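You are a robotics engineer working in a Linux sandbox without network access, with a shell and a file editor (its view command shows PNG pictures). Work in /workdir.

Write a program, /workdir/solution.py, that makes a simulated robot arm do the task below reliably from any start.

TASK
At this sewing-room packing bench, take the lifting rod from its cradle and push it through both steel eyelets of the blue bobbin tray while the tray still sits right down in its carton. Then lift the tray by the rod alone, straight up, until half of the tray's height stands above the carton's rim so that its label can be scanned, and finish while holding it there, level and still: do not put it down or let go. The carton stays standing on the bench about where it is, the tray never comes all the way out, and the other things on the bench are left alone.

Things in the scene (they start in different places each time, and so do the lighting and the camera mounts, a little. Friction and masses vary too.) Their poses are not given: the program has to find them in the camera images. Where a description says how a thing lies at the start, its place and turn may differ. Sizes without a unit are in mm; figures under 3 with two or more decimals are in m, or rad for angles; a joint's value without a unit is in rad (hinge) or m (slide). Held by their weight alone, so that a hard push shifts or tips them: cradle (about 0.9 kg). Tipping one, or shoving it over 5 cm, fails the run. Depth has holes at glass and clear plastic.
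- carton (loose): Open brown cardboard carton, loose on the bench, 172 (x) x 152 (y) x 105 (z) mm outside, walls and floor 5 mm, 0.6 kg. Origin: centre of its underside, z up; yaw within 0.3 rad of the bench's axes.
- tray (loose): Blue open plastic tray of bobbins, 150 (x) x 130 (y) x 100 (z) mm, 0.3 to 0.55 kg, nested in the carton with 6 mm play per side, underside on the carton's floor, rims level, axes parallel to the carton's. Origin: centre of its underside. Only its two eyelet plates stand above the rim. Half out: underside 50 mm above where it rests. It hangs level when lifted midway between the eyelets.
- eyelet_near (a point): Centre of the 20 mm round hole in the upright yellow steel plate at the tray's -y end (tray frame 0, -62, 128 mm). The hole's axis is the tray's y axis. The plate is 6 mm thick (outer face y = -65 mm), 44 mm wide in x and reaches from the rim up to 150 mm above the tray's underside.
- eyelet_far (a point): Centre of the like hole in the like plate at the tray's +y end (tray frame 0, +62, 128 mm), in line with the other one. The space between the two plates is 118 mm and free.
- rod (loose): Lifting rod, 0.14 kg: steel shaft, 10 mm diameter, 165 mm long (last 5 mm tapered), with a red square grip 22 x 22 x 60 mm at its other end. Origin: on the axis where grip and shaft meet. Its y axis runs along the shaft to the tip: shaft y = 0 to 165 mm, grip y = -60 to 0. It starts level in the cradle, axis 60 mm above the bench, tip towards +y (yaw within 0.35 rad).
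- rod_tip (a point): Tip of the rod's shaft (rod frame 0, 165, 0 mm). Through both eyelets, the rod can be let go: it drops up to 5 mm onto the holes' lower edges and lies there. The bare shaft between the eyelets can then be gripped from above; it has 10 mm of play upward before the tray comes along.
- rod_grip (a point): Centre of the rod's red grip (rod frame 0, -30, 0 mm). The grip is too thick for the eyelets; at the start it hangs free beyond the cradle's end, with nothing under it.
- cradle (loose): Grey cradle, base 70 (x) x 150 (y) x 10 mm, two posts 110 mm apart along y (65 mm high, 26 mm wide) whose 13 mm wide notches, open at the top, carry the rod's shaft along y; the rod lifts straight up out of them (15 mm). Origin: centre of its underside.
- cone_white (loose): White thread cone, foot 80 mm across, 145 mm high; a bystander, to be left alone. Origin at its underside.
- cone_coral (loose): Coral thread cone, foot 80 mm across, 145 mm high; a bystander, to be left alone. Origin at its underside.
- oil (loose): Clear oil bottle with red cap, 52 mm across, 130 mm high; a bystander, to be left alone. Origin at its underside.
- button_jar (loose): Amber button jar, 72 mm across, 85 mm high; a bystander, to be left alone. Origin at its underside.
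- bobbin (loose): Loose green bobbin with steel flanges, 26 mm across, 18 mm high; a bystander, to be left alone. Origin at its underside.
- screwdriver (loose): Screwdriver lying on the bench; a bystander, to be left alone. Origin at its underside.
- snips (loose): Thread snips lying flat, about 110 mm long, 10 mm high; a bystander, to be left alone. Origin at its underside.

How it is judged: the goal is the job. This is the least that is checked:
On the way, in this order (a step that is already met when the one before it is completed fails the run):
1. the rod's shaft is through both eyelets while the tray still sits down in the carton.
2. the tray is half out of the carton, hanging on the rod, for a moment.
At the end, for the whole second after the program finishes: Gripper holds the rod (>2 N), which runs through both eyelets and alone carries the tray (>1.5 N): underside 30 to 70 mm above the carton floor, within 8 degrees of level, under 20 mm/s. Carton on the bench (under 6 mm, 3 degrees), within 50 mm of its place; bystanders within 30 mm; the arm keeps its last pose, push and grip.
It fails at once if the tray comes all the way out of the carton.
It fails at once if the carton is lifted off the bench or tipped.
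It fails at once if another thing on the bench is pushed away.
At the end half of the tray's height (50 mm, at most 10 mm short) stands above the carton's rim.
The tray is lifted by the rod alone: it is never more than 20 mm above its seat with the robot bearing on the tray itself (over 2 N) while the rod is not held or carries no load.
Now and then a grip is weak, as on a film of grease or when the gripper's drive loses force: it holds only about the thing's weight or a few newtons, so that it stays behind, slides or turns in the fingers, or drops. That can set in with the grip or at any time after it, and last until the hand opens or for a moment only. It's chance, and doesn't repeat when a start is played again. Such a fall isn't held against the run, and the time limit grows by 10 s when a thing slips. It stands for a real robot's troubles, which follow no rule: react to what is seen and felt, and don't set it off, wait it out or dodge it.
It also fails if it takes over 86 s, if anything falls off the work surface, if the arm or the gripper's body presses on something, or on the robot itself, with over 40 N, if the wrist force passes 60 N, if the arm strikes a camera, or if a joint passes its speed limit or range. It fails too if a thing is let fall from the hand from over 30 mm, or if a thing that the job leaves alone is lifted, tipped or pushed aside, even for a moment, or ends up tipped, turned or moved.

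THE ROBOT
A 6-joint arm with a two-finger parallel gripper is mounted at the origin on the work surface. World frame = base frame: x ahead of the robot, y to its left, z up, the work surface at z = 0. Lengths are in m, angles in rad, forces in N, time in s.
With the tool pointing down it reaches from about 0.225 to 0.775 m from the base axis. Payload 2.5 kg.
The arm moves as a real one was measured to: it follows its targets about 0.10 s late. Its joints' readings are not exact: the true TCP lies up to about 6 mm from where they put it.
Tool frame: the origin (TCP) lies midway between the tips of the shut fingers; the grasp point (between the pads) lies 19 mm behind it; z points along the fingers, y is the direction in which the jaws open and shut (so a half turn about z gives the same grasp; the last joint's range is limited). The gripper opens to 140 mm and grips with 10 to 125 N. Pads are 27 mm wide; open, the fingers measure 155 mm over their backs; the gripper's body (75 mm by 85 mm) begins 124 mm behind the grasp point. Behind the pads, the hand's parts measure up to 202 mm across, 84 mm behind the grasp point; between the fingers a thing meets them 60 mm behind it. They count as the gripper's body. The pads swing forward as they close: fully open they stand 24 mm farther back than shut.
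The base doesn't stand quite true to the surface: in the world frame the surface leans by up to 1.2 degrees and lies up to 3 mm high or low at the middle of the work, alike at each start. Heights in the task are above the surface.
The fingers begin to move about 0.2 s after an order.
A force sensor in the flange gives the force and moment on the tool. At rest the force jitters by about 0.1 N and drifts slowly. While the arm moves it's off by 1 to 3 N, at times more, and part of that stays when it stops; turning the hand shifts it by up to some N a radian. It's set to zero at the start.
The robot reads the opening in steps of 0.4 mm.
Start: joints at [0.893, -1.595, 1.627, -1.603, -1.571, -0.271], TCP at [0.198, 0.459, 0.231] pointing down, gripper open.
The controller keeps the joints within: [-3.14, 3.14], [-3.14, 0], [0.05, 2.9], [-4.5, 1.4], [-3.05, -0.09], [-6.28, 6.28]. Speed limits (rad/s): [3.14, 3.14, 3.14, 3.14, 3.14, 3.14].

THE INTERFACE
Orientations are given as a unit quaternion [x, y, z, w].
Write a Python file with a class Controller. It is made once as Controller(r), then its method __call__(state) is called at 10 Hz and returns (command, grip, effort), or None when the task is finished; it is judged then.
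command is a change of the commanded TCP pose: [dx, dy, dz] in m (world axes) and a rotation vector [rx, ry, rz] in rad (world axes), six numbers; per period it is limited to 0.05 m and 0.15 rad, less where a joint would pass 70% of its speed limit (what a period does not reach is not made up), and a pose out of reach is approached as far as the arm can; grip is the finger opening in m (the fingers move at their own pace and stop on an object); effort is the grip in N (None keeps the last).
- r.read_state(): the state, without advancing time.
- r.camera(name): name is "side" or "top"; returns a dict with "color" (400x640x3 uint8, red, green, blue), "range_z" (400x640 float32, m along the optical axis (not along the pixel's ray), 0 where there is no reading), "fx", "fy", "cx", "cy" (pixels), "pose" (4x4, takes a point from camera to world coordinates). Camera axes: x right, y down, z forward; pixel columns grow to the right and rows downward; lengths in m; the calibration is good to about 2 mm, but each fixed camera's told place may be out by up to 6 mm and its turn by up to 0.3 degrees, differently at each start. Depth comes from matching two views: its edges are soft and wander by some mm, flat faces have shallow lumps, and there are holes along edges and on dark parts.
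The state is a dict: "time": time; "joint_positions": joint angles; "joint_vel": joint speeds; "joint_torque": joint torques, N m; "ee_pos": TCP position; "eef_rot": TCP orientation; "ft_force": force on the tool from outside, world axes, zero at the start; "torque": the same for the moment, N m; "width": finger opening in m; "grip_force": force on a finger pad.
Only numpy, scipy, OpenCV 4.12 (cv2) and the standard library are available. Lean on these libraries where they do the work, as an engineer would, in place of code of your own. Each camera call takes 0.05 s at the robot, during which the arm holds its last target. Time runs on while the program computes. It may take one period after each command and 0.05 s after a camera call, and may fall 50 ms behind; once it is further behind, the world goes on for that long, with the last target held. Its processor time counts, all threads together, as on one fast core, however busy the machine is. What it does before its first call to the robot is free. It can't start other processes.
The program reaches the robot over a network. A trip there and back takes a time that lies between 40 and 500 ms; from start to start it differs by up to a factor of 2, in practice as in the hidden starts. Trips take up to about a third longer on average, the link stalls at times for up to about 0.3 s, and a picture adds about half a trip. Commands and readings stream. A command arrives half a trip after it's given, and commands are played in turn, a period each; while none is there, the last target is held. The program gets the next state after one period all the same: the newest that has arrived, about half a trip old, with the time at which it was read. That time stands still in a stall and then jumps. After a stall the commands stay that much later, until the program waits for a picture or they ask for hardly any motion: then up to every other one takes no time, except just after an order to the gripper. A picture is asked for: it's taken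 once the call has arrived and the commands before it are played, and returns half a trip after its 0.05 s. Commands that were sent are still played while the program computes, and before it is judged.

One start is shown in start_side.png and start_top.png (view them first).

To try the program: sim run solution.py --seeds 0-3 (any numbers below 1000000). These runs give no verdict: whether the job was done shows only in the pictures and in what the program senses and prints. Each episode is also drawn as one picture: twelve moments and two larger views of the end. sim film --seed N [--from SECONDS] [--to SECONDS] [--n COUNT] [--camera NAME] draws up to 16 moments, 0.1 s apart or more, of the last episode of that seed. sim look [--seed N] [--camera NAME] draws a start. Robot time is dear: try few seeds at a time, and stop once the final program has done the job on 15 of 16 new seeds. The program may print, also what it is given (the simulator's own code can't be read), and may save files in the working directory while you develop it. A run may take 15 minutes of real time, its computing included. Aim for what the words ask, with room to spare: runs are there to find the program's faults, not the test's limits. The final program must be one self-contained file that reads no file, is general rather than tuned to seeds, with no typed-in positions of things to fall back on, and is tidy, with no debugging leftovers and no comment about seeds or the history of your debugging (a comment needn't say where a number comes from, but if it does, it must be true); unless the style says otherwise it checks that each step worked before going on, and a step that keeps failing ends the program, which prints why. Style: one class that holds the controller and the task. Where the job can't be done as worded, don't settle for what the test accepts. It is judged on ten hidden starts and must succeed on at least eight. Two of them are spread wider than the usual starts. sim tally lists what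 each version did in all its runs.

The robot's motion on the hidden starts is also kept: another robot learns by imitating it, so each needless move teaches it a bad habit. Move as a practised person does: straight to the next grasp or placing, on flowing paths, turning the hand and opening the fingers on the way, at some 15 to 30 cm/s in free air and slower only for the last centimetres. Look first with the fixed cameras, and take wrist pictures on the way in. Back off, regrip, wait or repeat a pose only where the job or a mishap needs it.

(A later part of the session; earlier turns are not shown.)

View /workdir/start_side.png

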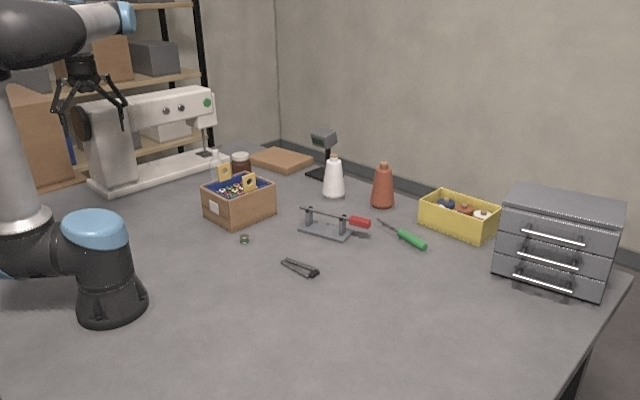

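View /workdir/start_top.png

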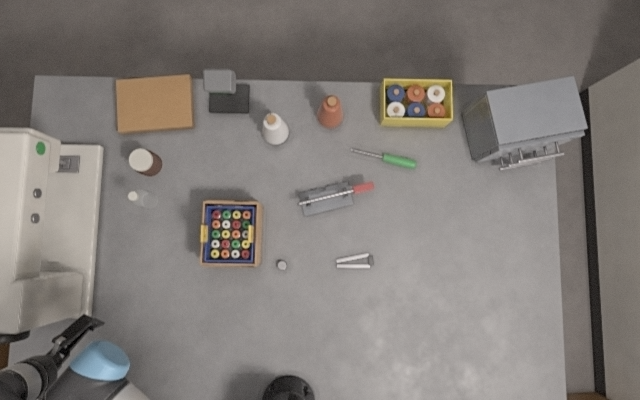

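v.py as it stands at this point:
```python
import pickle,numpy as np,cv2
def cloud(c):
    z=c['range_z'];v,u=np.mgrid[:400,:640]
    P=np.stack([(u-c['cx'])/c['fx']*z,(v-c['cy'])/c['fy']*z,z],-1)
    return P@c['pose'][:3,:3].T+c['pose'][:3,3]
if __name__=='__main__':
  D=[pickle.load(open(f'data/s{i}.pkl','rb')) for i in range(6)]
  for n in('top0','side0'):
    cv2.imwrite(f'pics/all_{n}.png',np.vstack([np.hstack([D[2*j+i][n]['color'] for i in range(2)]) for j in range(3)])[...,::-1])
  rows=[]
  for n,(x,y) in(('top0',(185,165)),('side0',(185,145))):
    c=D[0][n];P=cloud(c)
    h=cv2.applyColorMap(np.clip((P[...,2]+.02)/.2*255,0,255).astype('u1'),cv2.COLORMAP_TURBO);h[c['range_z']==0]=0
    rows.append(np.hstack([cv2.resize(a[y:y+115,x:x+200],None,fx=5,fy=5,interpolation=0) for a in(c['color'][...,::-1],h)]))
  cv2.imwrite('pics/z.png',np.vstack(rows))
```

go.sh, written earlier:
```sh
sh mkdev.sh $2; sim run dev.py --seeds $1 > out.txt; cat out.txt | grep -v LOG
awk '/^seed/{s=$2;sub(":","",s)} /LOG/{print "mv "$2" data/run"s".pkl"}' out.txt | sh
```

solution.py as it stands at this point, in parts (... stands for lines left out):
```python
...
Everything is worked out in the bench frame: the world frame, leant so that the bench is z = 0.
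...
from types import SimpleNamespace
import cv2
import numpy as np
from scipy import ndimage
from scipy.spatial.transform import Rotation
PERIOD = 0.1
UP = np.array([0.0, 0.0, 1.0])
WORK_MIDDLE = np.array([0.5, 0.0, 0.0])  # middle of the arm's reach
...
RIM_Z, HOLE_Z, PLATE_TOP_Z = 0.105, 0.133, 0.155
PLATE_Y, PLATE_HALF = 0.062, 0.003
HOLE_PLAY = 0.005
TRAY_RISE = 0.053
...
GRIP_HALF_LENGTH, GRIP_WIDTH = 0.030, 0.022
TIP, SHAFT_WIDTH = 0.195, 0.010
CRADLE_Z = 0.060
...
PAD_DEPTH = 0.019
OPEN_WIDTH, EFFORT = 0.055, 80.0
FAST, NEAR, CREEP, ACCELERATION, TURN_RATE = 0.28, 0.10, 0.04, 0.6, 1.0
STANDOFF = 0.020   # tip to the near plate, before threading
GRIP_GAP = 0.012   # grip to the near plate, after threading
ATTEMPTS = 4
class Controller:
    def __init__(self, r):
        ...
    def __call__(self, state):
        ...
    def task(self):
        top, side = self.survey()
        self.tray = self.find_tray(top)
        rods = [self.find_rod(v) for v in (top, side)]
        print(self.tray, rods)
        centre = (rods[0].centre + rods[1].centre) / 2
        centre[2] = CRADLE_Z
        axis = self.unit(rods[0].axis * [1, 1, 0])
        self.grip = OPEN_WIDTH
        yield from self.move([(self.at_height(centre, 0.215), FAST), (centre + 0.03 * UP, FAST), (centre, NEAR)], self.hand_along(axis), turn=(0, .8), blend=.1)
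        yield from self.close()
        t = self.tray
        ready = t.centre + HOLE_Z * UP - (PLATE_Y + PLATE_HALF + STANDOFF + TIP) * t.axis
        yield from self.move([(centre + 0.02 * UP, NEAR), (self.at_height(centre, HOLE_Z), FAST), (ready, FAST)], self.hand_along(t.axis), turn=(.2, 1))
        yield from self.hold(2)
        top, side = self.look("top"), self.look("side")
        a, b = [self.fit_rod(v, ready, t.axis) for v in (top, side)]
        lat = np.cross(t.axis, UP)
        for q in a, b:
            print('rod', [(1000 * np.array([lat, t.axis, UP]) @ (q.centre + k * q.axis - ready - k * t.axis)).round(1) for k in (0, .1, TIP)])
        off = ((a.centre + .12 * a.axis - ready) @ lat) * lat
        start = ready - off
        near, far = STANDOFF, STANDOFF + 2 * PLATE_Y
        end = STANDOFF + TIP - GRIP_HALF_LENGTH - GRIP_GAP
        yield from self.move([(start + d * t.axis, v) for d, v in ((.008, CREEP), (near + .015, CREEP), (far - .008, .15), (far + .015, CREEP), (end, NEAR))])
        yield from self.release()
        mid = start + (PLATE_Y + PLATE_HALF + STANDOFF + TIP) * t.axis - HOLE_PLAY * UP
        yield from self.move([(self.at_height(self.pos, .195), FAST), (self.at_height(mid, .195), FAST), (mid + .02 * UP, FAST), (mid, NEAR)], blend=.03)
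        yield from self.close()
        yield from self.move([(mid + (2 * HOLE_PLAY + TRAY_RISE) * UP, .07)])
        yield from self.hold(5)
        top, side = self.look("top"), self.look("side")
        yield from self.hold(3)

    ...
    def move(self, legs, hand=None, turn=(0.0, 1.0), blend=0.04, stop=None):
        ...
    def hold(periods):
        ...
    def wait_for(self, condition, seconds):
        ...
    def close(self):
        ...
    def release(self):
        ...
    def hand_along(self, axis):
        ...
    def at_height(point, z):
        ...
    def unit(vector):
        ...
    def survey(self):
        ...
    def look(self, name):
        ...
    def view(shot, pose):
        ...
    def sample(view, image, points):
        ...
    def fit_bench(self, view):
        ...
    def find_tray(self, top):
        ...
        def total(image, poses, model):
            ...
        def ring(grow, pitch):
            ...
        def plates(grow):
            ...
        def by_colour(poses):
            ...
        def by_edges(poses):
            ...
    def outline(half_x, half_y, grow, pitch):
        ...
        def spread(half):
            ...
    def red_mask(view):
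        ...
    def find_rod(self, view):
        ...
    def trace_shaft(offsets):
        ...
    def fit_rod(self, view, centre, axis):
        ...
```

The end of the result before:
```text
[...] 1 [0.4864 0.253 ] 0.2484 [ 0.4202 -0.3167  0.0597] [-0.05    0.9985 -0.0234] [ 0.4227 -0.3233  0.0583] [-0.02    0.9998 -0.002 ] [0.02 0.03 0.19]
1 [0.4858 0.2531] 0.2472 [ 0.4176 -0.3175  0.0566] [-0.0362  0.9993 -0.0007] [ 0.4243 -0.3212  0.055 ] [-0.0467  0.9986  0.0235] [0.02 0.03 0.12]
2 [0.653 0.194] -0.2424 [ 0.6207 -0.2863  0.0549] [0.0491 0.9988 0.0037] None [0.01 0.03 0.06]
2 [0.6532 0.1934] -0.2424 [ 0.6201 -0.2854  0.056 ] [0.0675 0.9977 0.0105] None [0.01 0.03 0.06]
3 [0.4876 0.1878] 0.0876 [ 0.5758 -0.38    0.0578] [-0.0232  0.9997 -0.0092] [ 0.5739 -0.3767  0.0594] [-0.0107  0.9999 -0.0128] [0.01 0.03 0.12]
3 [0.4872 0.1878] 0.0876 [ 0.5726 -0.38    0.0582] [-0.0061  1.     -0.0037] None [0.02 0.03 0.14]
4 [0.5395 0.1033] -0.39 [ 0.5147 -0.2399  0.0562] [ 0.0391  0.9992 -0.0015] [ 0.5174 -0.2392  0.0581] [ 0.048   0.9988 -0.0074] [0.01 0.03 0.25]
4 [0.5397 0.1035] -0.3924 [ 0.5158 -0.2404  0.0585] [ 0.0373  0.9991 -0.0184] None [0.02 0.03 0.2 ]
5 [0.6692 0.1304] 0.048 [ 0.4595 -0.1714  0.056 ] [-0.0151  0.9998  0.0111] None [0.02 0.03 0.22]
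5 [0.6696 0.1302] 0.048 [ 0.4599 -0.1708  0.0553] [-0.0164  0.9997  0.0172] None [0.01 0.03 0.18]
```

```bash
cd /workdir; python3 - <<'E'
s=open('solution.py').read()
s=s.replace("rods = [self.find_rod(v) for v in (top, side)]","rods = [self.find_rod(top)]\n        rods.append(self.fit_rod(side, rods[0].centre, rods[0].axis))")
open('solution.py','w').write(s)
E
sh go.sh 3-4; ls pics
cat > lg.py <<'E'
import pickle,sys,numpy as np
from scipy.spatial.transform import Rotation as R
np.set_printoptions(precision=3,suppress=True,linewidth=170,sign=' ',floatmode='fixed')
d=pickle.load(open(f'data/run{sys.argv[1]}.pkl','rb'));a,b=map(float,sys.argv[2:4]);k=int(sys.argv[4]) if len(sys.argv)>4 else 1
for st,o,p,h in d['log'][::k]:
    if a<=st['time']<=b:
        r=R.from_quat(st['eef_rot']).inv()
        print('%.2f'%st['time'],p,st['ee_pos'],'F %5.1f %5.1f %5.1f'%tuple(r.apply(st['ft_force'])),r.apply(st['torque']),'w %.1f g %.1f'%(st['width']*1e3,st['grip_force']),o and o[1])
E
python3 lg.py 3 3 30
```

```text
seed 3: ran (17.3 s, 0.29 s of it while the program computed)
  peaks (forces smoothed over 0.04 s; joint_speed as a share of its limit): {'wrist_N': 6.01, 'joint_speed': 0.3}
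  printed:
    namespace(centre=array([0.4876, 0.1878, 0.    ]), axis=array([-0.0875,  0.9962,  0.    ])) [namespace(centre=array([ 0.5758, -0.38  ,  0.0578]), axis=array([-0.0232,  0.9997, -0.0092])), namespace(centre=array([ 0.5758, -0.3765,  0.0599]), axis=array([-0.0309,  0.9993, -0.0224]))]
    rod [array([ 8.3, -0. , -7.5]), array([ 5.4, -0.1, -5.5]), array([ 2.7, -0.2, -3.6])]
    rod [array([11.8,  3.6, -6.5]), array([10. ,  3.6, -6.8]), array([ 8.4,  3.6, -7.2])]
seed 4: ran (8.73 s, 0.42 s of it while the program computed)
  peaks (forces smoothed over 0.04 s; joint_speed as a share of its limit): {'wrist_N': 3.29, 'joint_speed': 0.32}
  printed:
    namespace(centre=array([0.5395, 0.1033, 0.    ]), axis=array([0.3802, 0.9249, 0.    ])) [namespace(centre=array([ 0.5147, -0.2399,  0.0562]), axis=array([ 0.0391,  0.9992, -0.0015])), namespace(centre=array([ 0.5177, -0.2392,  0.0577]), axis=array([ 0.0442,  0.999 , -0.0021]))]
    rod [array([-1. , -0. , -4.2]), array([ 0.9, -0. , -4.9]), array([ 2.8, -0. , -5.6])]
    Traceback (most recent call last):
      File "/workdir/dev.py", line 361, in __call__
        try: o=s.hook(super().__call__(st))
                      ~~~~~~~~~~~~~~~~^^^^
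      File "/workdir/dev.py", line 48, in __call__
        return next(self.steps), self.grip, EFFORT
               ~~~~^^^^^^^^^^^^
      File "/workdir/dev.py", line 77, in task
        print('rod', [(1000 * np.array([lat, t.axis, UP]) @ (q.centre + k * q.axis - ready - k * t.axis)).round(1) for k in (0, .1, TIP)])
                                                             ^^^^^^^^
    AttributeError: 'NoneType' object has no attribute 'centre'
    
seed 3 drawn, picture: /workdir/pics/film_8_3.png
seed 4 drawn, picture: /workdir/pics/film_8_4.png
2 run
a.png
all_side0.png
all_top0.png
b.png
film_8_3.png
film_8_4.png
z.png
3.08 [ 0.456 -0.115  0.230] [ 0.417 -0.022  0.214] F  -0.8  -1.9   1.5 [-0.060 -0.090 -0.020] w 55.2 g 0.0 0.055
3.18 [ 0.467 -0.140  0.228] [ 0.428 -0.046  0.213] F   0.9  -1.5   0.9 [ 0.023  0.069 -0.023] w 55.2 g 0.0 0.055
3.28 [ 0.479 -0.165  0.227] [ 0.439 -0.071  0.212] F   0.4   0.4   0.5 [ 0.003  0.074 -0.012] w 55.2 g 0.0 0.055
3.38 [ 0.490 -0.190  0.226] [ 0.450 -0.096  0.211] F  -0.2  -1.6   0.6 [ 0.000  0.067 -0.007] w 55.2 g 0.0 0.055
3.48 [ 0.502 -0.215  0.224] [ 0.462 -0.121  0.211] F   1.1  -0.9  -0.1 [ 0.014  0.062  0.007] w 55.2 g 0.0 0.055
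3.58 [ 0.513 -0.240  0.223] [ 0.473 -0.146  0.210] F   0.7  -1.8   0.3 [-0.002  0.061 -0.023] w 55.2 g 0.0 0.055
3.69 [ 0.524 -0.265  0.221] [ 0.486 -0.173  0.209] F   1.0  -0.4  -0.0 [ 0.014  0.064 -0.012] w 55.2 g 0.0 0.055
3.77 [ 0.536 -0.291  0.220] [ 0.495 -0.194  0.208] F   0.4  -0.3  -0.2 [-0.006  0.061 -0.009] w 55.2 g 0.0 0.055
3.89 [ 0.547 -0.316  0.219] [ 0.509 -0.224  0.207] F   1.0  -1.0   0.4 [-0.003  0.066  0.002] w 55.2 g 0.0 0.055
3.99 [ 0.559 -0.341  0.215] [ 0.520 -0.249  0.206] F   0.0  -0.3  -0.0 [-0.012  0.069 -0.008] w 55.2 g 0.0 0.055
4.09 [ 0.569 -0.362  0.202] [ 0.531 -0.274  0.205] F   0.6  -0.9  -0.1 [ 0.019  0.068 -0.007] w 55.2 g 0.0 0.055
4.18 [ 0.574 -0.375  0.178] [ 0.542 -0.297  0.204] F   0.9  -0.1   1.5 [-0.000  0.064 -0.009] w 55.2 g 0.0 0.055
4.29 [ 0.576 -0.378  0.151] [ 0.554 -0.324  0.202] F   0.3   0.4  -1.1 [-0.029  0.034 -0.013] w 55.2 g 0.0 0.055
4.39 [ 0.576 -0.378  0.125] [ 0.565 -0.348  0.194] F  -0.7  -0.6  -1.3 [-0.064 -0.096 -0.012] w 55.2 g 0.0 0.055
4.49 [ 0.576 -0.378  0.105] [ 0.572 -0.365  0.175] F  -0.3  -0.3  -1.1 [-0.092 -0.144  0.004] w 55.2 g 0.0 0.055
4.59 [ 0.576 -0.378  0.091] [ 0.576 -0.373  0.150] F  -0.5   0.4  -0.6 [-0.050 -0.058 -0.003] w 55.2 g 0.0 0.055
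4.69 [ 0.576 -0.378  0.081] [ 0.576 -0.376  0.124] F   0.1  -0.0  -0.1 [-0.026  0.025 -0.003] w 55.2 g 0.0 0.055
4.79 [ 0.576 -0.378  0.071] [ 0.576 -0.376  0.101] F   0.0  -0.3   1.1 [-0.007  0.067 -0.014] w 55.2 g 0.0 0.055
4.88 [ 0.576 -0.378  0.063] [ 0.576 -0.376  0.086] F   0.9  -0.7   0.7 [-0.008  0.061  0.001] w 55.2 g 0.0 0.055
4.99 [ 0.576 -0.378  0.060] [ 0.576 -0.377  0.072] F   0.2  -1.2   0.5 [ 0.003  0.067 -0.011] w 55.2 g 0.0 0.055
5.09 [ 0.576 -0.378  0.060] [ 0.576 -0.377  0.062] F  -0.4  -0.7   0.0 [-0.001  0.062 -0.007] w 55.2 g 0.0 0.0
5.18 [ 0.576 -0.378  0.060] [ 0.576 -0.377  0.054] F  -0.1  -0.8   0.5 [-0.008  0.056 -0.016] w 55.2 g 0.0 0.0
5.29 [ 0.576 -0.378  0.060] [ 0.576 -0.377  0.048] F   0.2  -0.4   0.8 [-0.031  0.062 -0.014] w 55.2 g 0.0 0.0
5.39 [ 0.576 -0.378  0.060] [ 0.576 -0.377  0.046] F   0.1  -0.7   0.1 [-0.015  0.065 -0.019] w 55.2 g 0.0 0.0
5.49 [ 0.576 -0.378  0.060] [ 0.576 -0.377  0.046] F   0.1  -0.5   0.2 [-0.010  0.066 -0.020] w 47.2 g 0.0 0.0
5.59 [ 0.576 -0.378  0.060] [ 0.576 -0.377  0.046] F   0.6   1.7  -2.5 [ 0.110  0.216 -0.326] w 22.3 g 14.4 0.0
5.69 [ 0.576 -0.378  0.063] [ 0.576 -0.377  0.046] F   0.3  -1.0  -1.5 [ 0.102  0.157 -0.013] w 18.9 g 77.1 0.0
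5.78 [ 0.576 -0.378  0.071] [ 0.576 -0.377  0.046] F   0.2  -0.7  -1.7 [ 0.073  0.130 -0.026] w 18.9 g 77.1 0.0
5.88 [ 0.576 -0.378  0.080] [ 0.576 -0.377  0.046] F   0.4  -0.6  -1.5 [ 0.054  0.092 -0.020] w 18.9 g 77.1 0.0
5.98 [ 0.576 -0.378  0.093] [ 0.576 -0.377  0.048] F   0.5  -0.6   2.0 [-0.011 -0.052 -0.009] w 18.9 g 76.9 0.0
6.09 [ 0.576 -0.378  0.111] [ 0.576 -0.377  0.053] F   0.2  -0.8   2.6 [-0.021 -0.073 -0.019] w 18.9 g 76.9 0.0
6.19 [ 0.573 -0.367  0.130] [ 0.576 -0.377  0.062] F  -0.1  -0.4   2.3 [-0.027 -0.051  0.004] w 18.9 g 76.9 0.0
6.29 [ 0.568 -0.341  0.133] [ 0.576 -0.377  0.073] F   0.6  -0.8   2.8 [-0.019 -0.061 -0.013] w 18.9 g 76.9 0.0
6.38 [ 0.562 -0.315  0.133] [ 0.576 -0.376  0.086] F   0.6  -0.6   3.5 [-0.038 -0.103  0.007] w 18.9 g 76.9 0.0
6.49 [ 0.556 -0.289  0.133] [ 0.575 -0.369  0.107] F  -2.5  -0.4   0.7 [-0.059 -0.391 -0.008] w 18.9 g 76.9 0.0
6.59 [ 0.550 -0.263  0.133] [ 0.571 -0.350  0.117] F  -0.7  -0.1  -0.4 [-0.013 -0.176 -0.009] w 18.9 g 76.9 0.0
6.69 [ 0.544 -0.236  0.133] [ 0.565 -0.325  0.118] F   1.1  -0.5   2.0 [-0.017 -0.068 -0.011] w 18.9 g 76.8 0.0
6.79 [ 0.539 -0.210  0.133] [ 0.559 -0.298  0.118] F   0.1  -0.1   2.7 [-0.007 -0.058 -0.004] w 18.9 g 76.8 0.0
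6.89 [ 0.533 -0.184  0.133] [ 0.553 -0.272  0.117] F  -0.5  -0.4   3.1 [-0.010 -0.053 -0.004] w 18.5 g 76.8 0.0
6.99 [ 0.527 -0.158  0.133] [ 0.548 -0.246  0.117] F  -0.3   0.5   2.8 [ 0.019 -0.061 -0.006] w 18.5 g 76.8 0.0
7.09 [ 0.522 -0.134  0.133] [ 0.542 -0.220  0.116] F  -0.0   0.5   1.6 [-0.011 -0.079 -0.002] w 18.5 g 76.8 0.0
7.18 [ 0.517 -0.115  0.133] [ 0.537 -0.196  0.115] F  -0.0  -0.9   2.0 [-0.001 -0.063  0.007] w 18.5 g 76.9 0.0
7.29 [ 0.515 -0.102  0.133] [ 0.530 -0.168  0.115] F  -0.3  -1.3   2.2 [ 0.009 -0.025 -0.014] w 18.5 g 76.9 0.0
7.32 [ 0.513 -0.096  0.133] [ 0.529 -0.161  0.115] F  -0.0  -1.2   1.6 [ 0.004 -0.011 -0.012] w 18.5 g 76.9 0.0
7.49 [ 0.512 -0.091  0.133] [ 0.520 -0.122  0.114] F   2.5  -0.4   1.5 [ 0.052  0.393 -0.006] w 18.5 g 76.9 0.0
7.59 [ 0.512 -0.091  0.133] [ 0.517 -0.110  0.114] F  -0.4  -0.7   1.8 [-0.017 -0.126 -0.005] w 18.5 g 76.9 0.0
7.69 [ 0.512 -0.091  0.133] [ 0.515 -0.099  0.113] F   0.2  -1.1   2.2 [ 0.007  0.030 -0.008] w 18.5 g 76.9 0.0
7.78 [ 0.511 -0.089  0.133] [ 0.514 -0.093  0.113] F  -0.3  -1.1   1.8 [ 0.000 -0.025 -0.008] w 18.5 g 76.9 0.0
8.51 [ 0.508 -0.086  0.133] [ 0.512 -0.089  0.113] F  -0.5  -0.7   1.9 [-0.013 -0.069 -0.003] w 18.5 g 76.9 0.0
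8.62 [ 0.507 -0.082  0.133] [ 0.512 -0.089  0.113] F  -0.3  -0.7   1.9 [-0.040 -0.116 -0.005] w 18.5 g 76.9 0.0
8.72 [ 0.506 -0.078  0.133] [ 0.511 -0.087  0.113] F  -0.2  -0.8   2.0 [-0.026 -0.108 -0.012] w 18.5 g 76.9 0.0
8.81 [ 0.506 -0.074  0.133] [ 0.509 -0.084  0.113] F  -0.5  -0.7   1.7 [ 0.007 -0.073 -0.005] w 18.5 g 76.9 0.0
8.92 [ 0.505 -0.070  0.133] [ 0.508 -0.081  0.113] F  -0.3  -0.8   1.9 [ 0.024 -0.074 -0.014] w 18.5 g 76.9 0.0
9.01 [ 0.505 -0.067  0.133] [ 0.507 -0.077  0.113] F  -0.4  -0.3   2.0 [ 0.021 -0.068 -0.001] w 18.5 g 76.9 0.0
9.12 [ 0.505 -0.063  0.133] [ 0.506 -0.073  0.113] F  -0.4  -0.3   2.0 [ 0.001 -0.066 -0.007] w 18.5 g 76.9 0.0
9.21 [ 0.504 -0.059  0.133] [ 0.506 -0.069  0.113] F  -0.2  -1.0   1.5 [-0.007 -0.071 -0.015] w 18.5 g 76.9 0.0
9.32 [ 0.504 -0.054  0.133] [ 0.506 -0.065  0.113] F  -0.5  -1.1   1.9 [ 0.013 -0.055 -0.016] w 18.5 g 76.9 0.0
9.40 [ 0.503 -0.044  0.133] [ 0.505 -0.062  0.113] F  -0.4  -0.9   1.7 [ 0.009 -0.065 -0.009] w 18.5 g 76.9 0.0
9.51 [ 0.502 -0.030  0.133] [ 0.505 -0.058  0.112] F  -0.5  -0.2   1.5 [-0.010 -0.078  0.002] w 18.5 g 76.9 0.0
9.62 [ 0.501 -0.015  0.133] [ 0.504 -0.053  0.112] F  -1.2  -1.0   1.6 [-0.002 -0.194 -0.004] w 18.5 g 76.9 0.0
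9.71 [ 0.499 -0.001  0.133] [ 0.504 -0.045  0.112] F  -1.4  -1.2   1.6 [ 0.013 -0.227  0.004] w 18.5 g 76.9 0.0
9.82 [ 0.498  0.014  0.133] [ 0.503 -0.032  0.112] F  -0.3  -0.4   1.6 [ 0.013 -0.110 -0.004] w 18.5 g 76.9 0.0
9.91 [ 0.497  0.029  0.133] [ 0.502 -0.019  0.112] F  -0.3  -0.6   1.1 [ 0.001 -0.058 -0.016] w 18.5 g 76.9 0.0
10.02 [ 0.496  0.040  0.133] [ 0.500 -0.003  0.111] F   0.5  -0.9   2.4 [ 0.003 -0.069  0.001] w 18.5 g 76.9 0.0
10.12 [ 0.495  0.046  0.133] [ 0.499  0.012  0.111] F   0.3  -1.3   1.9 [ 0.018 -0.054 -0.014] w 18.5 g 76.9 0.0
10.22 [ 0.495  0.050  0.133] [ 0.498  0.026  0.111] F   0.1  -0.8   1.9 [ 0.007  0.024  0.001] w 18.5 g 76.9 0.0
10.32 [ 0.495  0.053  0.133] [ 0.497  0.038  0.110] F   0.1  -1.2   1.9 [ 0.002  0.074  0.005] w 18.5 g 76.9 0.0
10.42 [ 0.494  0.057  0.133] [ 0.496  0.046  0.110] F   0.2  -1.6   2.3 [-0.005  0.013 -0.006] w 18.5 g 76.9 0.0
10.51 [ 0.494  0.061  0.133] [ 0.495  0.050  0.110] F   0.2  -1.1   1.4 [-0.003 -0.039 -0.002] w 18.5 g 76.9 0.0
10.62 [ 0.494  0.065  0.133] [ 0.495  0.054  0.110] F  -0.7  -1.0   2.2 [-0.003 -0.058  0.001] w 18.5 g 76.9 0.0
10.72 [ 0.493  0.070  0.133] [ 0.495  0.058  0.110] F  -0.3  -0.4   2.3 [ 0.009 -0.060 -0.010] w 18.5 g 76.9 0.0
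10.82 [ 0.492  0.078  0.133] [ 0.494  0.062  0.110] F   0.2  -0.8   1.5 [-0.002 -0.052 -0.020] w 18.5 g 76.9 0.0
10.91 [ 0.492  0.081  0.133] [ 0.494  0.066  0.110] F  -0.4  -0.9   1.5 [-0.013 -0.067 -0.011] w 18.5 g 76.9 0.0
11.02 [ 0.492  0.081  0.133] [ 0.494  0.071  0.110] F  -0.8  -0.6   1.7 [ 0.003 -0.153  0.004] w 18.5 g 76.9 0.055
11.08 [ 0.492  0.081  0.133] [ 0.493  0.075  0.110] F   0.1  -0.5   2.5 [-0.001 -0.111  0.005] w 18.5 g 76.9 0.055
11.22 [ 0.492  0.081  0.133] [ 0.493  0.082  0.109] F   0.4  -0.9   1.6 [-0.013  0.040  0.004] w 18.5 g 76.9 0.055
11.31 [ 0.492  0.081  0.133] [ 0.492  0.083  0.109] F   0.0  -0.8   2.2 [ 0.004 -0.039 -0.012] w 18.5 g 76.9 0.055
11.41 [ 0.492  0.081  0.136] [ 0.492  0.083  0.109] F   0.4  -0.6   0.6 [-0.033  0.119 -0.010] w 26.5 g 0.0 0.055
11.51 [ 0.492  0.081  0.143] [ 0.493  0.083  0.110] F  -0.1  -1.1   0.9 [ 0.007  0.052 -0.001] w 51.4 g 0.0 0.055
11.62 [ 0.492  0.081  0.157] [ 0.492  0.083  0.110] F  -0.2  -1.0   1.1 [ 0.006  0.057 -0.010] w 54.8 g 0.0 0.055
11.72 [ 0.492  0.082  0.175] [ 0.492  0.083  0.111] F   0.4  -1.0   1.7 [ 0.000  0.047 -0.018] w 54.8 g 0.0 0.055
11.82 [ 0.491  0.096  0.192] [ 0.492  0.083  0.117] F   0.2  -1.1   2.6 [ 0.020  0.045 -0.003] w 54.8 g 0.0 0.055
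11.90 [ 0.489  0.122  0.195] [ 0.492  0.084  0.126] F   0.3  -0.1   1.2 [-0.014  0.031 -0.000] w 54.8 g 0.0 0.055
12.02 [ 0.486  0.148  0.195] [ 0.493  0.085  0.144] F  -2.0  -0.5   1.3 [ 0.018 -0.228  0.000] w 54.8 g 0.0 0.055
12.12 [ 0.484  0.174  0.194] [ 0.492  0.095  0.161] F  -1.8  -0.7  -2.1 [ 0.012 -0.261  0.001] w 54.8 g 0.0 0.055
12.22 [ 0.483  0.187  0.177] [ 0.491  0.116  0.169] F  -1.2  -1.6  -1.2 [ 0.021 -0.027  0.005] w 54.8 g 0.0 0.055
12.32 [ 0.483  0.187  0.160] [ 0.488  0.141  0.170] F   0.3  -1.2   0.1 [ 0.022  0.042 -0.012] w 54.8 g 0.0 0.055
12.42 [ 0.483  0.187  0.148] [ 0.486  0.167  0.169] F   2.0  -0.3  -1.2 [ 0.013  0.304 -0.004] w 54.8 g 0.0 0.055
12.52 [ 0.483  0.187  0.138] [ 0.484  0.184  0.158] F   1.7  -0.8  -0.9 [ 0.020  0.403 -0.015] w 54.8 g 0.0 0.055
12.61 [ 0.483  0.187  0.131] [ 0.484  0.190  0.142] F   0.8  -0.7   0.9 [ 0.006  0.152 -0.014] w 54.8 g 0.0 0.055
12.72 [ 0.483  0.187  0.128] [ 0.483  0.190  0.127] F   1.4  -0.6   0.3 [-0.000  0.079  0.006] w 54.8 g 0.0 0.055
12.82 [ 0.483  0.187  0.128] [ 0.483  0.190  0.116] F   0.3  -1.1   0.6 [-0.003  0.063 -0.003] w 54.8 g 0.0 0.0
12.90 [ 0.483  0.187  0.128] [ 0.483  0.190  0.109] F   0.7  -0.1   0.8 [-0.019  0.062 -0.005] w 54.8 g 0.0 0.0
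12.99 [ 0.483  0.187  0.128] [ 0.483  0.190  0.104] F   0.6  -0.6   0.5 [-0.007  0.048 -0.000] w 54.8 g 0.0 0.0
13.12 [ 0.483  0.187  0.128] [ 0.483  0.190  0.102] F   0.5  -1.1   0.2 [-0.001  0.057 -0.008] w 54.8 g 0.0 0.0
13.22 [ 0.483  0.187  0.128] [ 0.483  0.190  0.102] F   0.2  -0.9   0.0 [ 0.009  0.063  0.001] w 45.0 g 0.0 0.0
13.32 [ 0.483  0.187  0.128] [ 0.483  0.190  0.102] F   0.4  -0.8  -0.1 [ 0.007  0.068 -0.011] w 20.0 g 0.0 0.0
13.42 [ 0.483  0.187  0.131] [ 0.483  0.190  0.103] F   0.1  -2.8  -4.5 [ 0.571  0.003 -0.126] w 5.3 g 79.2 0.0
13.52 [ 0.483  0.187  0.137] [ 0.483  0.190  0.103] F  -0.0  -2.5  -4.5 [ 0.521 -0.010 -0.126] w 5.3 g 79.2 0.0
13.62 [ 0.483  0.187  0.143] [ 0.483  0.190  0.103] F   0.1  -1.8  -2.3 [ 0.280  0.000 -0.126] w 5.3 g 79.1 0.0
13.71 [ 0.483  0.187  0.150] [ 0.483  0.190  0.104] F   0.3  -0.9   2.5 [ 0.001  0.083 -0.007] w 5.3 g 78.6 0.0
13.81 [ 0.483  0.187  0.156] [ 0.483  0.190  0.108] F  -0.1  -1.2   2.0 [-0.012  0.082 -0.004] w 5.3 g 78.6 0.0
13.91 [ 0.483  0.187  0.163] [ 0.483  0.190  0.114] F   0.2  -0.4   7.4 [-0.030  0.011  0.013] w 5.3 g 78.5 0.0
14.01 [ 0.483  0.187  0.169] [ 0.483  0.190  0.120] F   0.3  -1.0   6.7 [ 0.007  0.047 -0.008] w 5.3 g 78.5 0.0
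14.12 [ 0.483  0.187  0.176] [ 0.483  0.190  0.127] F   0.7  -1.4   6.9 [ 0.014  0.073 -0.009] w 5.3 g 78.5 0.0
14.22 [ 0.483  0.187  0.182] [ 0.483  0.190  0.134] F   0.4  -0.7   6.8 [ 0.002  0.063 -0.016] w 5.3 g 78.5 0.0
14.32 [ 0.483  0.187  0.188] [ 0.483  0.191  0.140] F   0.3  -0.7   6.7 [ 0.020  0.062 -0.011] w 5.3 g 78.5 0.0
14.42 [ 0.483  0.187  0.191] [ 0.483  0.191  0.147] F   0.3  -0.7   6.7 [ 0.031  0.054 -0.016] w 5.3 g 78.5 0.0
14.51 [ 0.483  0.187  0.191] [ 0.483  0.191  0.153] F   1.0  -1.1   6.9 [ 0.016  0.078 -0.012] w 5.3 g 78.5 0.0
14.62 [ 0.483  0.187  0.191] [ 0.483  0.191  0.160] F  -0.1  -0.7   6.4 [ 0.024  0.062 -0.012] w 5.3 g 78.5 0.0
14.71 [ 0.483  0.187  0.191] [ 0.483  0.191  0.163] F   0.6  -1.1   6.4 [ 0.031  0.083 -0.011] w 5.3 g 78.5 0.0
14.82 [ 0.483  0.187  0.191] [ 0.483  0.191  0.165] F   0.2  -1.0   6.9 [ 0.013  0.075 -0.010] w 5.3 g 78.5 0.0
14.92 [ 0.483  0.187  0.191] [ 0.483  0.191  0.165] F   0.0  -1.0   7.1 [ 0.006  0.076  0.002] w 5.3 g 78.5 0.0
15.02 [ 0.483  0.187  0.191] [ 0.483  0.191  0.165] F   0.1  -1.0   7.0 [ 0.013  0.062 -0.012] w 5.3 g 78.5 0.0
15.65 [ 0.483  0.187  0.191] [ 0.483  0.191  0.165] F   0.3  -0.7   7.0 [ 0.014  0.063 -0.011] w 5.3 g 78.5 0.0
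15.73 [ 0.483  0.187  0.191] [ 0.483  0.191  0.165] F   0.2  -0.9   7.0 [ 0.014  0.057 -0.000] w 5.3 g 78.5 0.0
15.85 [ 0.483  0.187  0.191] [ 0.483  0.191  0.165] F   0.3  -0.9   6.9 [ 0.015  0.080 -0.006] w 5.3 g 78.5 None
```

View /workdir/pics/film_8_3.png

```bash
cd /workdir; cat > crop.py <<'E'
import sys
from v import *
rows=[]
for a in sys.argv[1:]:
    s,k=a.split(':');n,t,c,p,h=pickle.load(open(f'data/run{s}.pkl','rb'))['pics'][int(k)]
    q=(p+h.apply([.07,0,0])-c['pose'][:3,3])@c['pose'][:3,:3];x,y=int(q[0]/q[2]*c['fx']+c['cx']),int(q[1]/q[2]*c['fy']+c['cy'])
    P=cloud(c);hh=cv2.applyColorMap(np.clip((P[...,2]+.02)/.22*255,0,255).astype('u1'),cv2.COLORMAP_TURBO);hh[c['range_z']==0]=0
    rows.append(np.vstack([cv2.resize(a[y-45:y+45,x-70:x+70],None,fx=4,fy=4,interpolation=0) for a in(c['color'][...,::-1],hh)]))
while len(rows)%3: rows.append(rows[0]*0)
cv2.imwrite('pics/a.png',np.vstack([np.hstack(rows[i:i+3]) for i in range(0,len(rows),3)]))
E
python3 crop.py 3:2 4:2 3:4 3:3 4:3 3:5
```

View /workdir/pics/a.png

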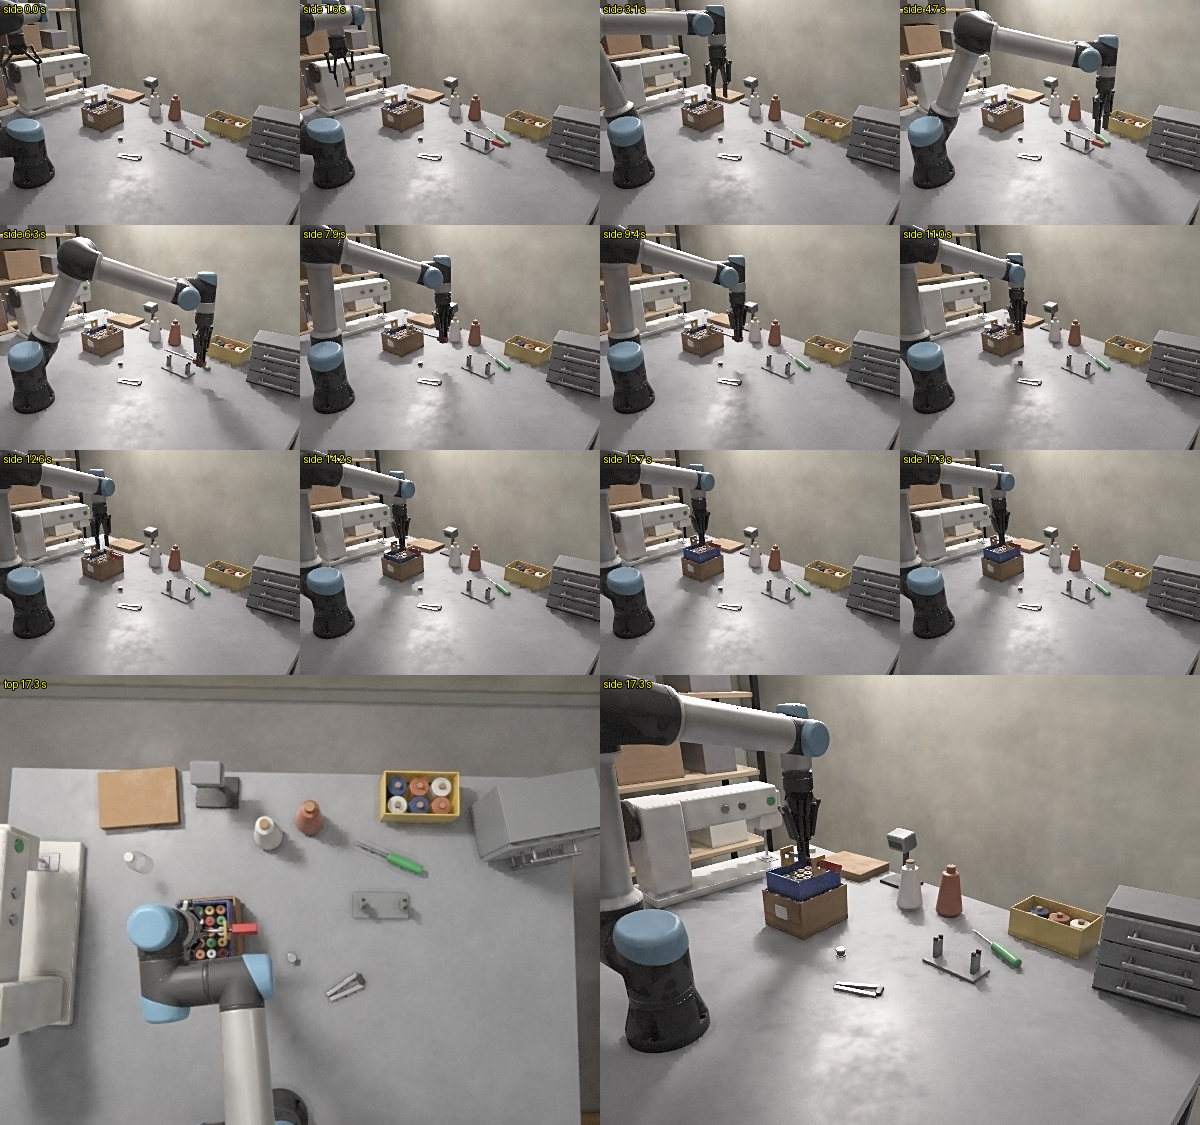

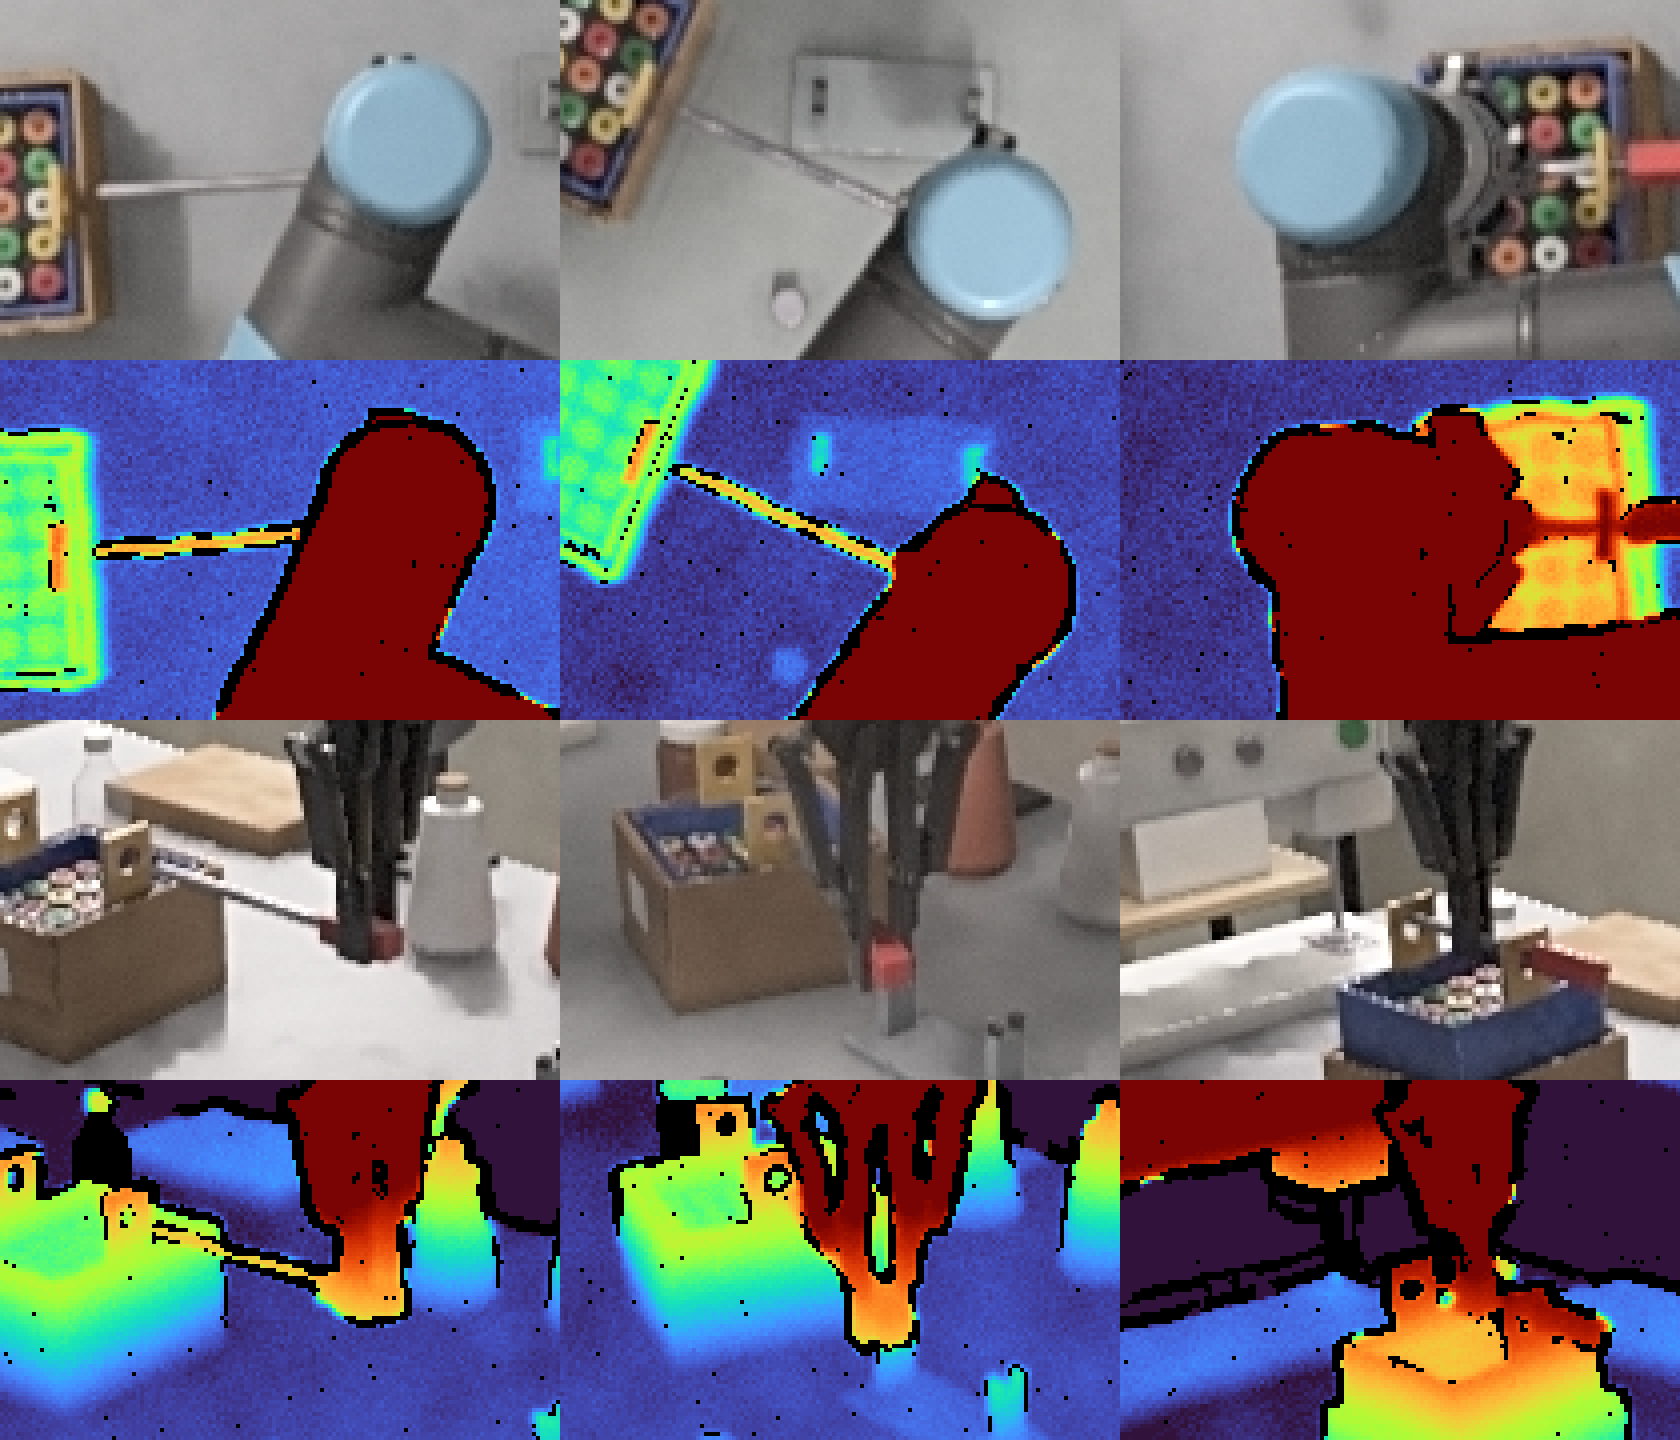

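```bash
cd /workdir; cat > rp.py <<'E'
import pickle,numpy as np,solution as S
np.set_printoptions(precision=1,suppress=True,linewidth=190)
class R:
    def __init__(s,st,p):s.st=st;s.p=list(p)
    def read_state(s):return s.st
    def camera(s,n):return s.p.pop(0)
def load(i):
    d=pickle.load(open(f'data/run{i}.pkl','rb'));c=S.Controller(R(d['log'][0][0],[p[2] for p in d['pics']]));return c,d
def load0(i,k='0'):
    d=pickle.load(open(f'data/s{i}.pkl','rb'));return S.Controller(R(d['st'],[d['top'+k],d['side'+k]]))
E
cat > t2.py <<'E'
from rp import *
def prof(c,v,q,z):
    ax=c.unit(q.axis*[1,1,0]);ce=c.at_height(q.centre,z);lat=np.cross(ax,S.UP)
    P=v.points.reshape(-1,3);h=P[:,2];Q=v.eye+(P-v.eye)*((z-v.eye[2])/(h-v.eye[2]))[:,None]
    a,l=(Q-ce)@ax,(Q-ce)@lat;k=(a>.07)&(a<.145)
    B=np.arange(-9,10,1.5)/1e3
    print(' h',np.array([np.median(h[k&(abs(l-b)<.001)]-z)*1e3 for b in B]))
    print(' n',np.array([(k&(abs(l-b)<.001)).sum() for b in B]))
    print(' Y',np.array([c.sample(v,v.color.mean(2),ce+b*lat+np.arange(.07,.145,.002)[:,None]*ax).mean() for b in B]))
for i in(3,4):
    c,d=load(i);top,side=c.survey();prof(c,top,c.find_rod(top),.06)
    v=c.look('top');p,h=d['pics'][2][3:];prof(c,v,c.fit_rod(v,p,h.apply([1,0,0])),.133)
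    print()
for i in (0,1,2,5):
    c=load0(i);top,side=c.survey();prof(c,top,c.find_rod(top),.06)
E
python3 t2.py 2>/dev/null
```

```text
 h [-38.7 -38.7 -15.4 -15.4  -0.2  -0.2   1.8   nan  -6.8   nan -29.5   nan -46.4]
 n [27 27 26 26 26 26 26  0 26  0 26  0 26]
 Y [117.1 117.7 125.4 132.2 138.2 135.1 126.5 123.  121.6 124.8 129.2 131.5 133.6]
 h [-124.8 -105.9  -92.   -26.8  -16.1   -3.5   -1.1   -6.2  -29.3  -92.4 -103.1 -123.2 -126.3]
 n [19 11  5 12 21 21 20 22 12 12 10 19 20]
 Y [138.2 128.8 127.8 140.2 158.2 168.7 167.2 160.4 154.3 153.9 156.6 157.9 158.6]

 h [-46.5 -32.9 -31.2  -8.6  -8.6   0.3   2.6   0.2  -8.7 -18.2 -34.  -40.7 -47.3]
 n [17 20 14 20 15 20 14 20 15 20 15 18 17]
 Y [150.3 160.3 189.3 219.2 227.6 219.8 185.2 151.4 137.2 136.5 147.1 154.9 158.1]
 h [-121.  -104.7  -85.2  -25.2  -12.8   -2.6   -0.8   -8.   -21.6  -46.4  -98.1 -115.7 -124.4]
 n [22 16  8 13 19 20 21 22 15  9 14 18 20]
 Y [160.4 153.6 145.9 141.5 140.4 137.7 127.5 117.9 118.7 129.5 141.6 148.1 150.5]

 h [-47.9 -41.  -31.7 -17.   -7.7  -1.7  -0.1  -1.5  -4.1 -15.4 -29.5 -41.9 -47.6]
 n [18 17 16 19 20 19 20 19 17 14 18 19 20]
 Y [124.2 120.7 120.9 128.7 141.2 151.2 152.2 143.3 130.9 123.3 122.6 125.3 128.1]
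 h [-44.  -39.6 -22.6 -17.7  -1.5  -2.7   2.7  -2.8  -5.4 -21.3 -26.1 -41.3 -48.2]
 n [19 20 19 17 16 19 19 19 18 13 18 17 20]
 Y [125.5 129.1 138.2 147.8 152.  147.4 136.2 125.3 120.5 121.6 124.8 127.2 128.5]
 h [-43.7 -34.8 -24.2  -8.   -6.    1.8   1.2  -2.1 -11.6 -16.6 -35.5 -40.3 -49. ]
 n [19 14 18 18 18 16 18 17 17 17 18 16 16]
 Y [ 97.4  99.  106.6 120.3 132.1 137.  133.9 126.  121.2 122.5 127.7 132.4 134.8]
 h [-48.3 -44.4 -40.6 -14.9 -19.4   2.   -0.2  -4.6  -5.9 -26.2 -34.3 -47.5 -49.7]
 n [23 11 21 17 19 16 17 16 16 19 17 20 15]
 Y [123.7 116.5 111.9 115.7 125.3 134.4 134.  122.1 105.5  92.9  89.2  91.1  95.7]
```

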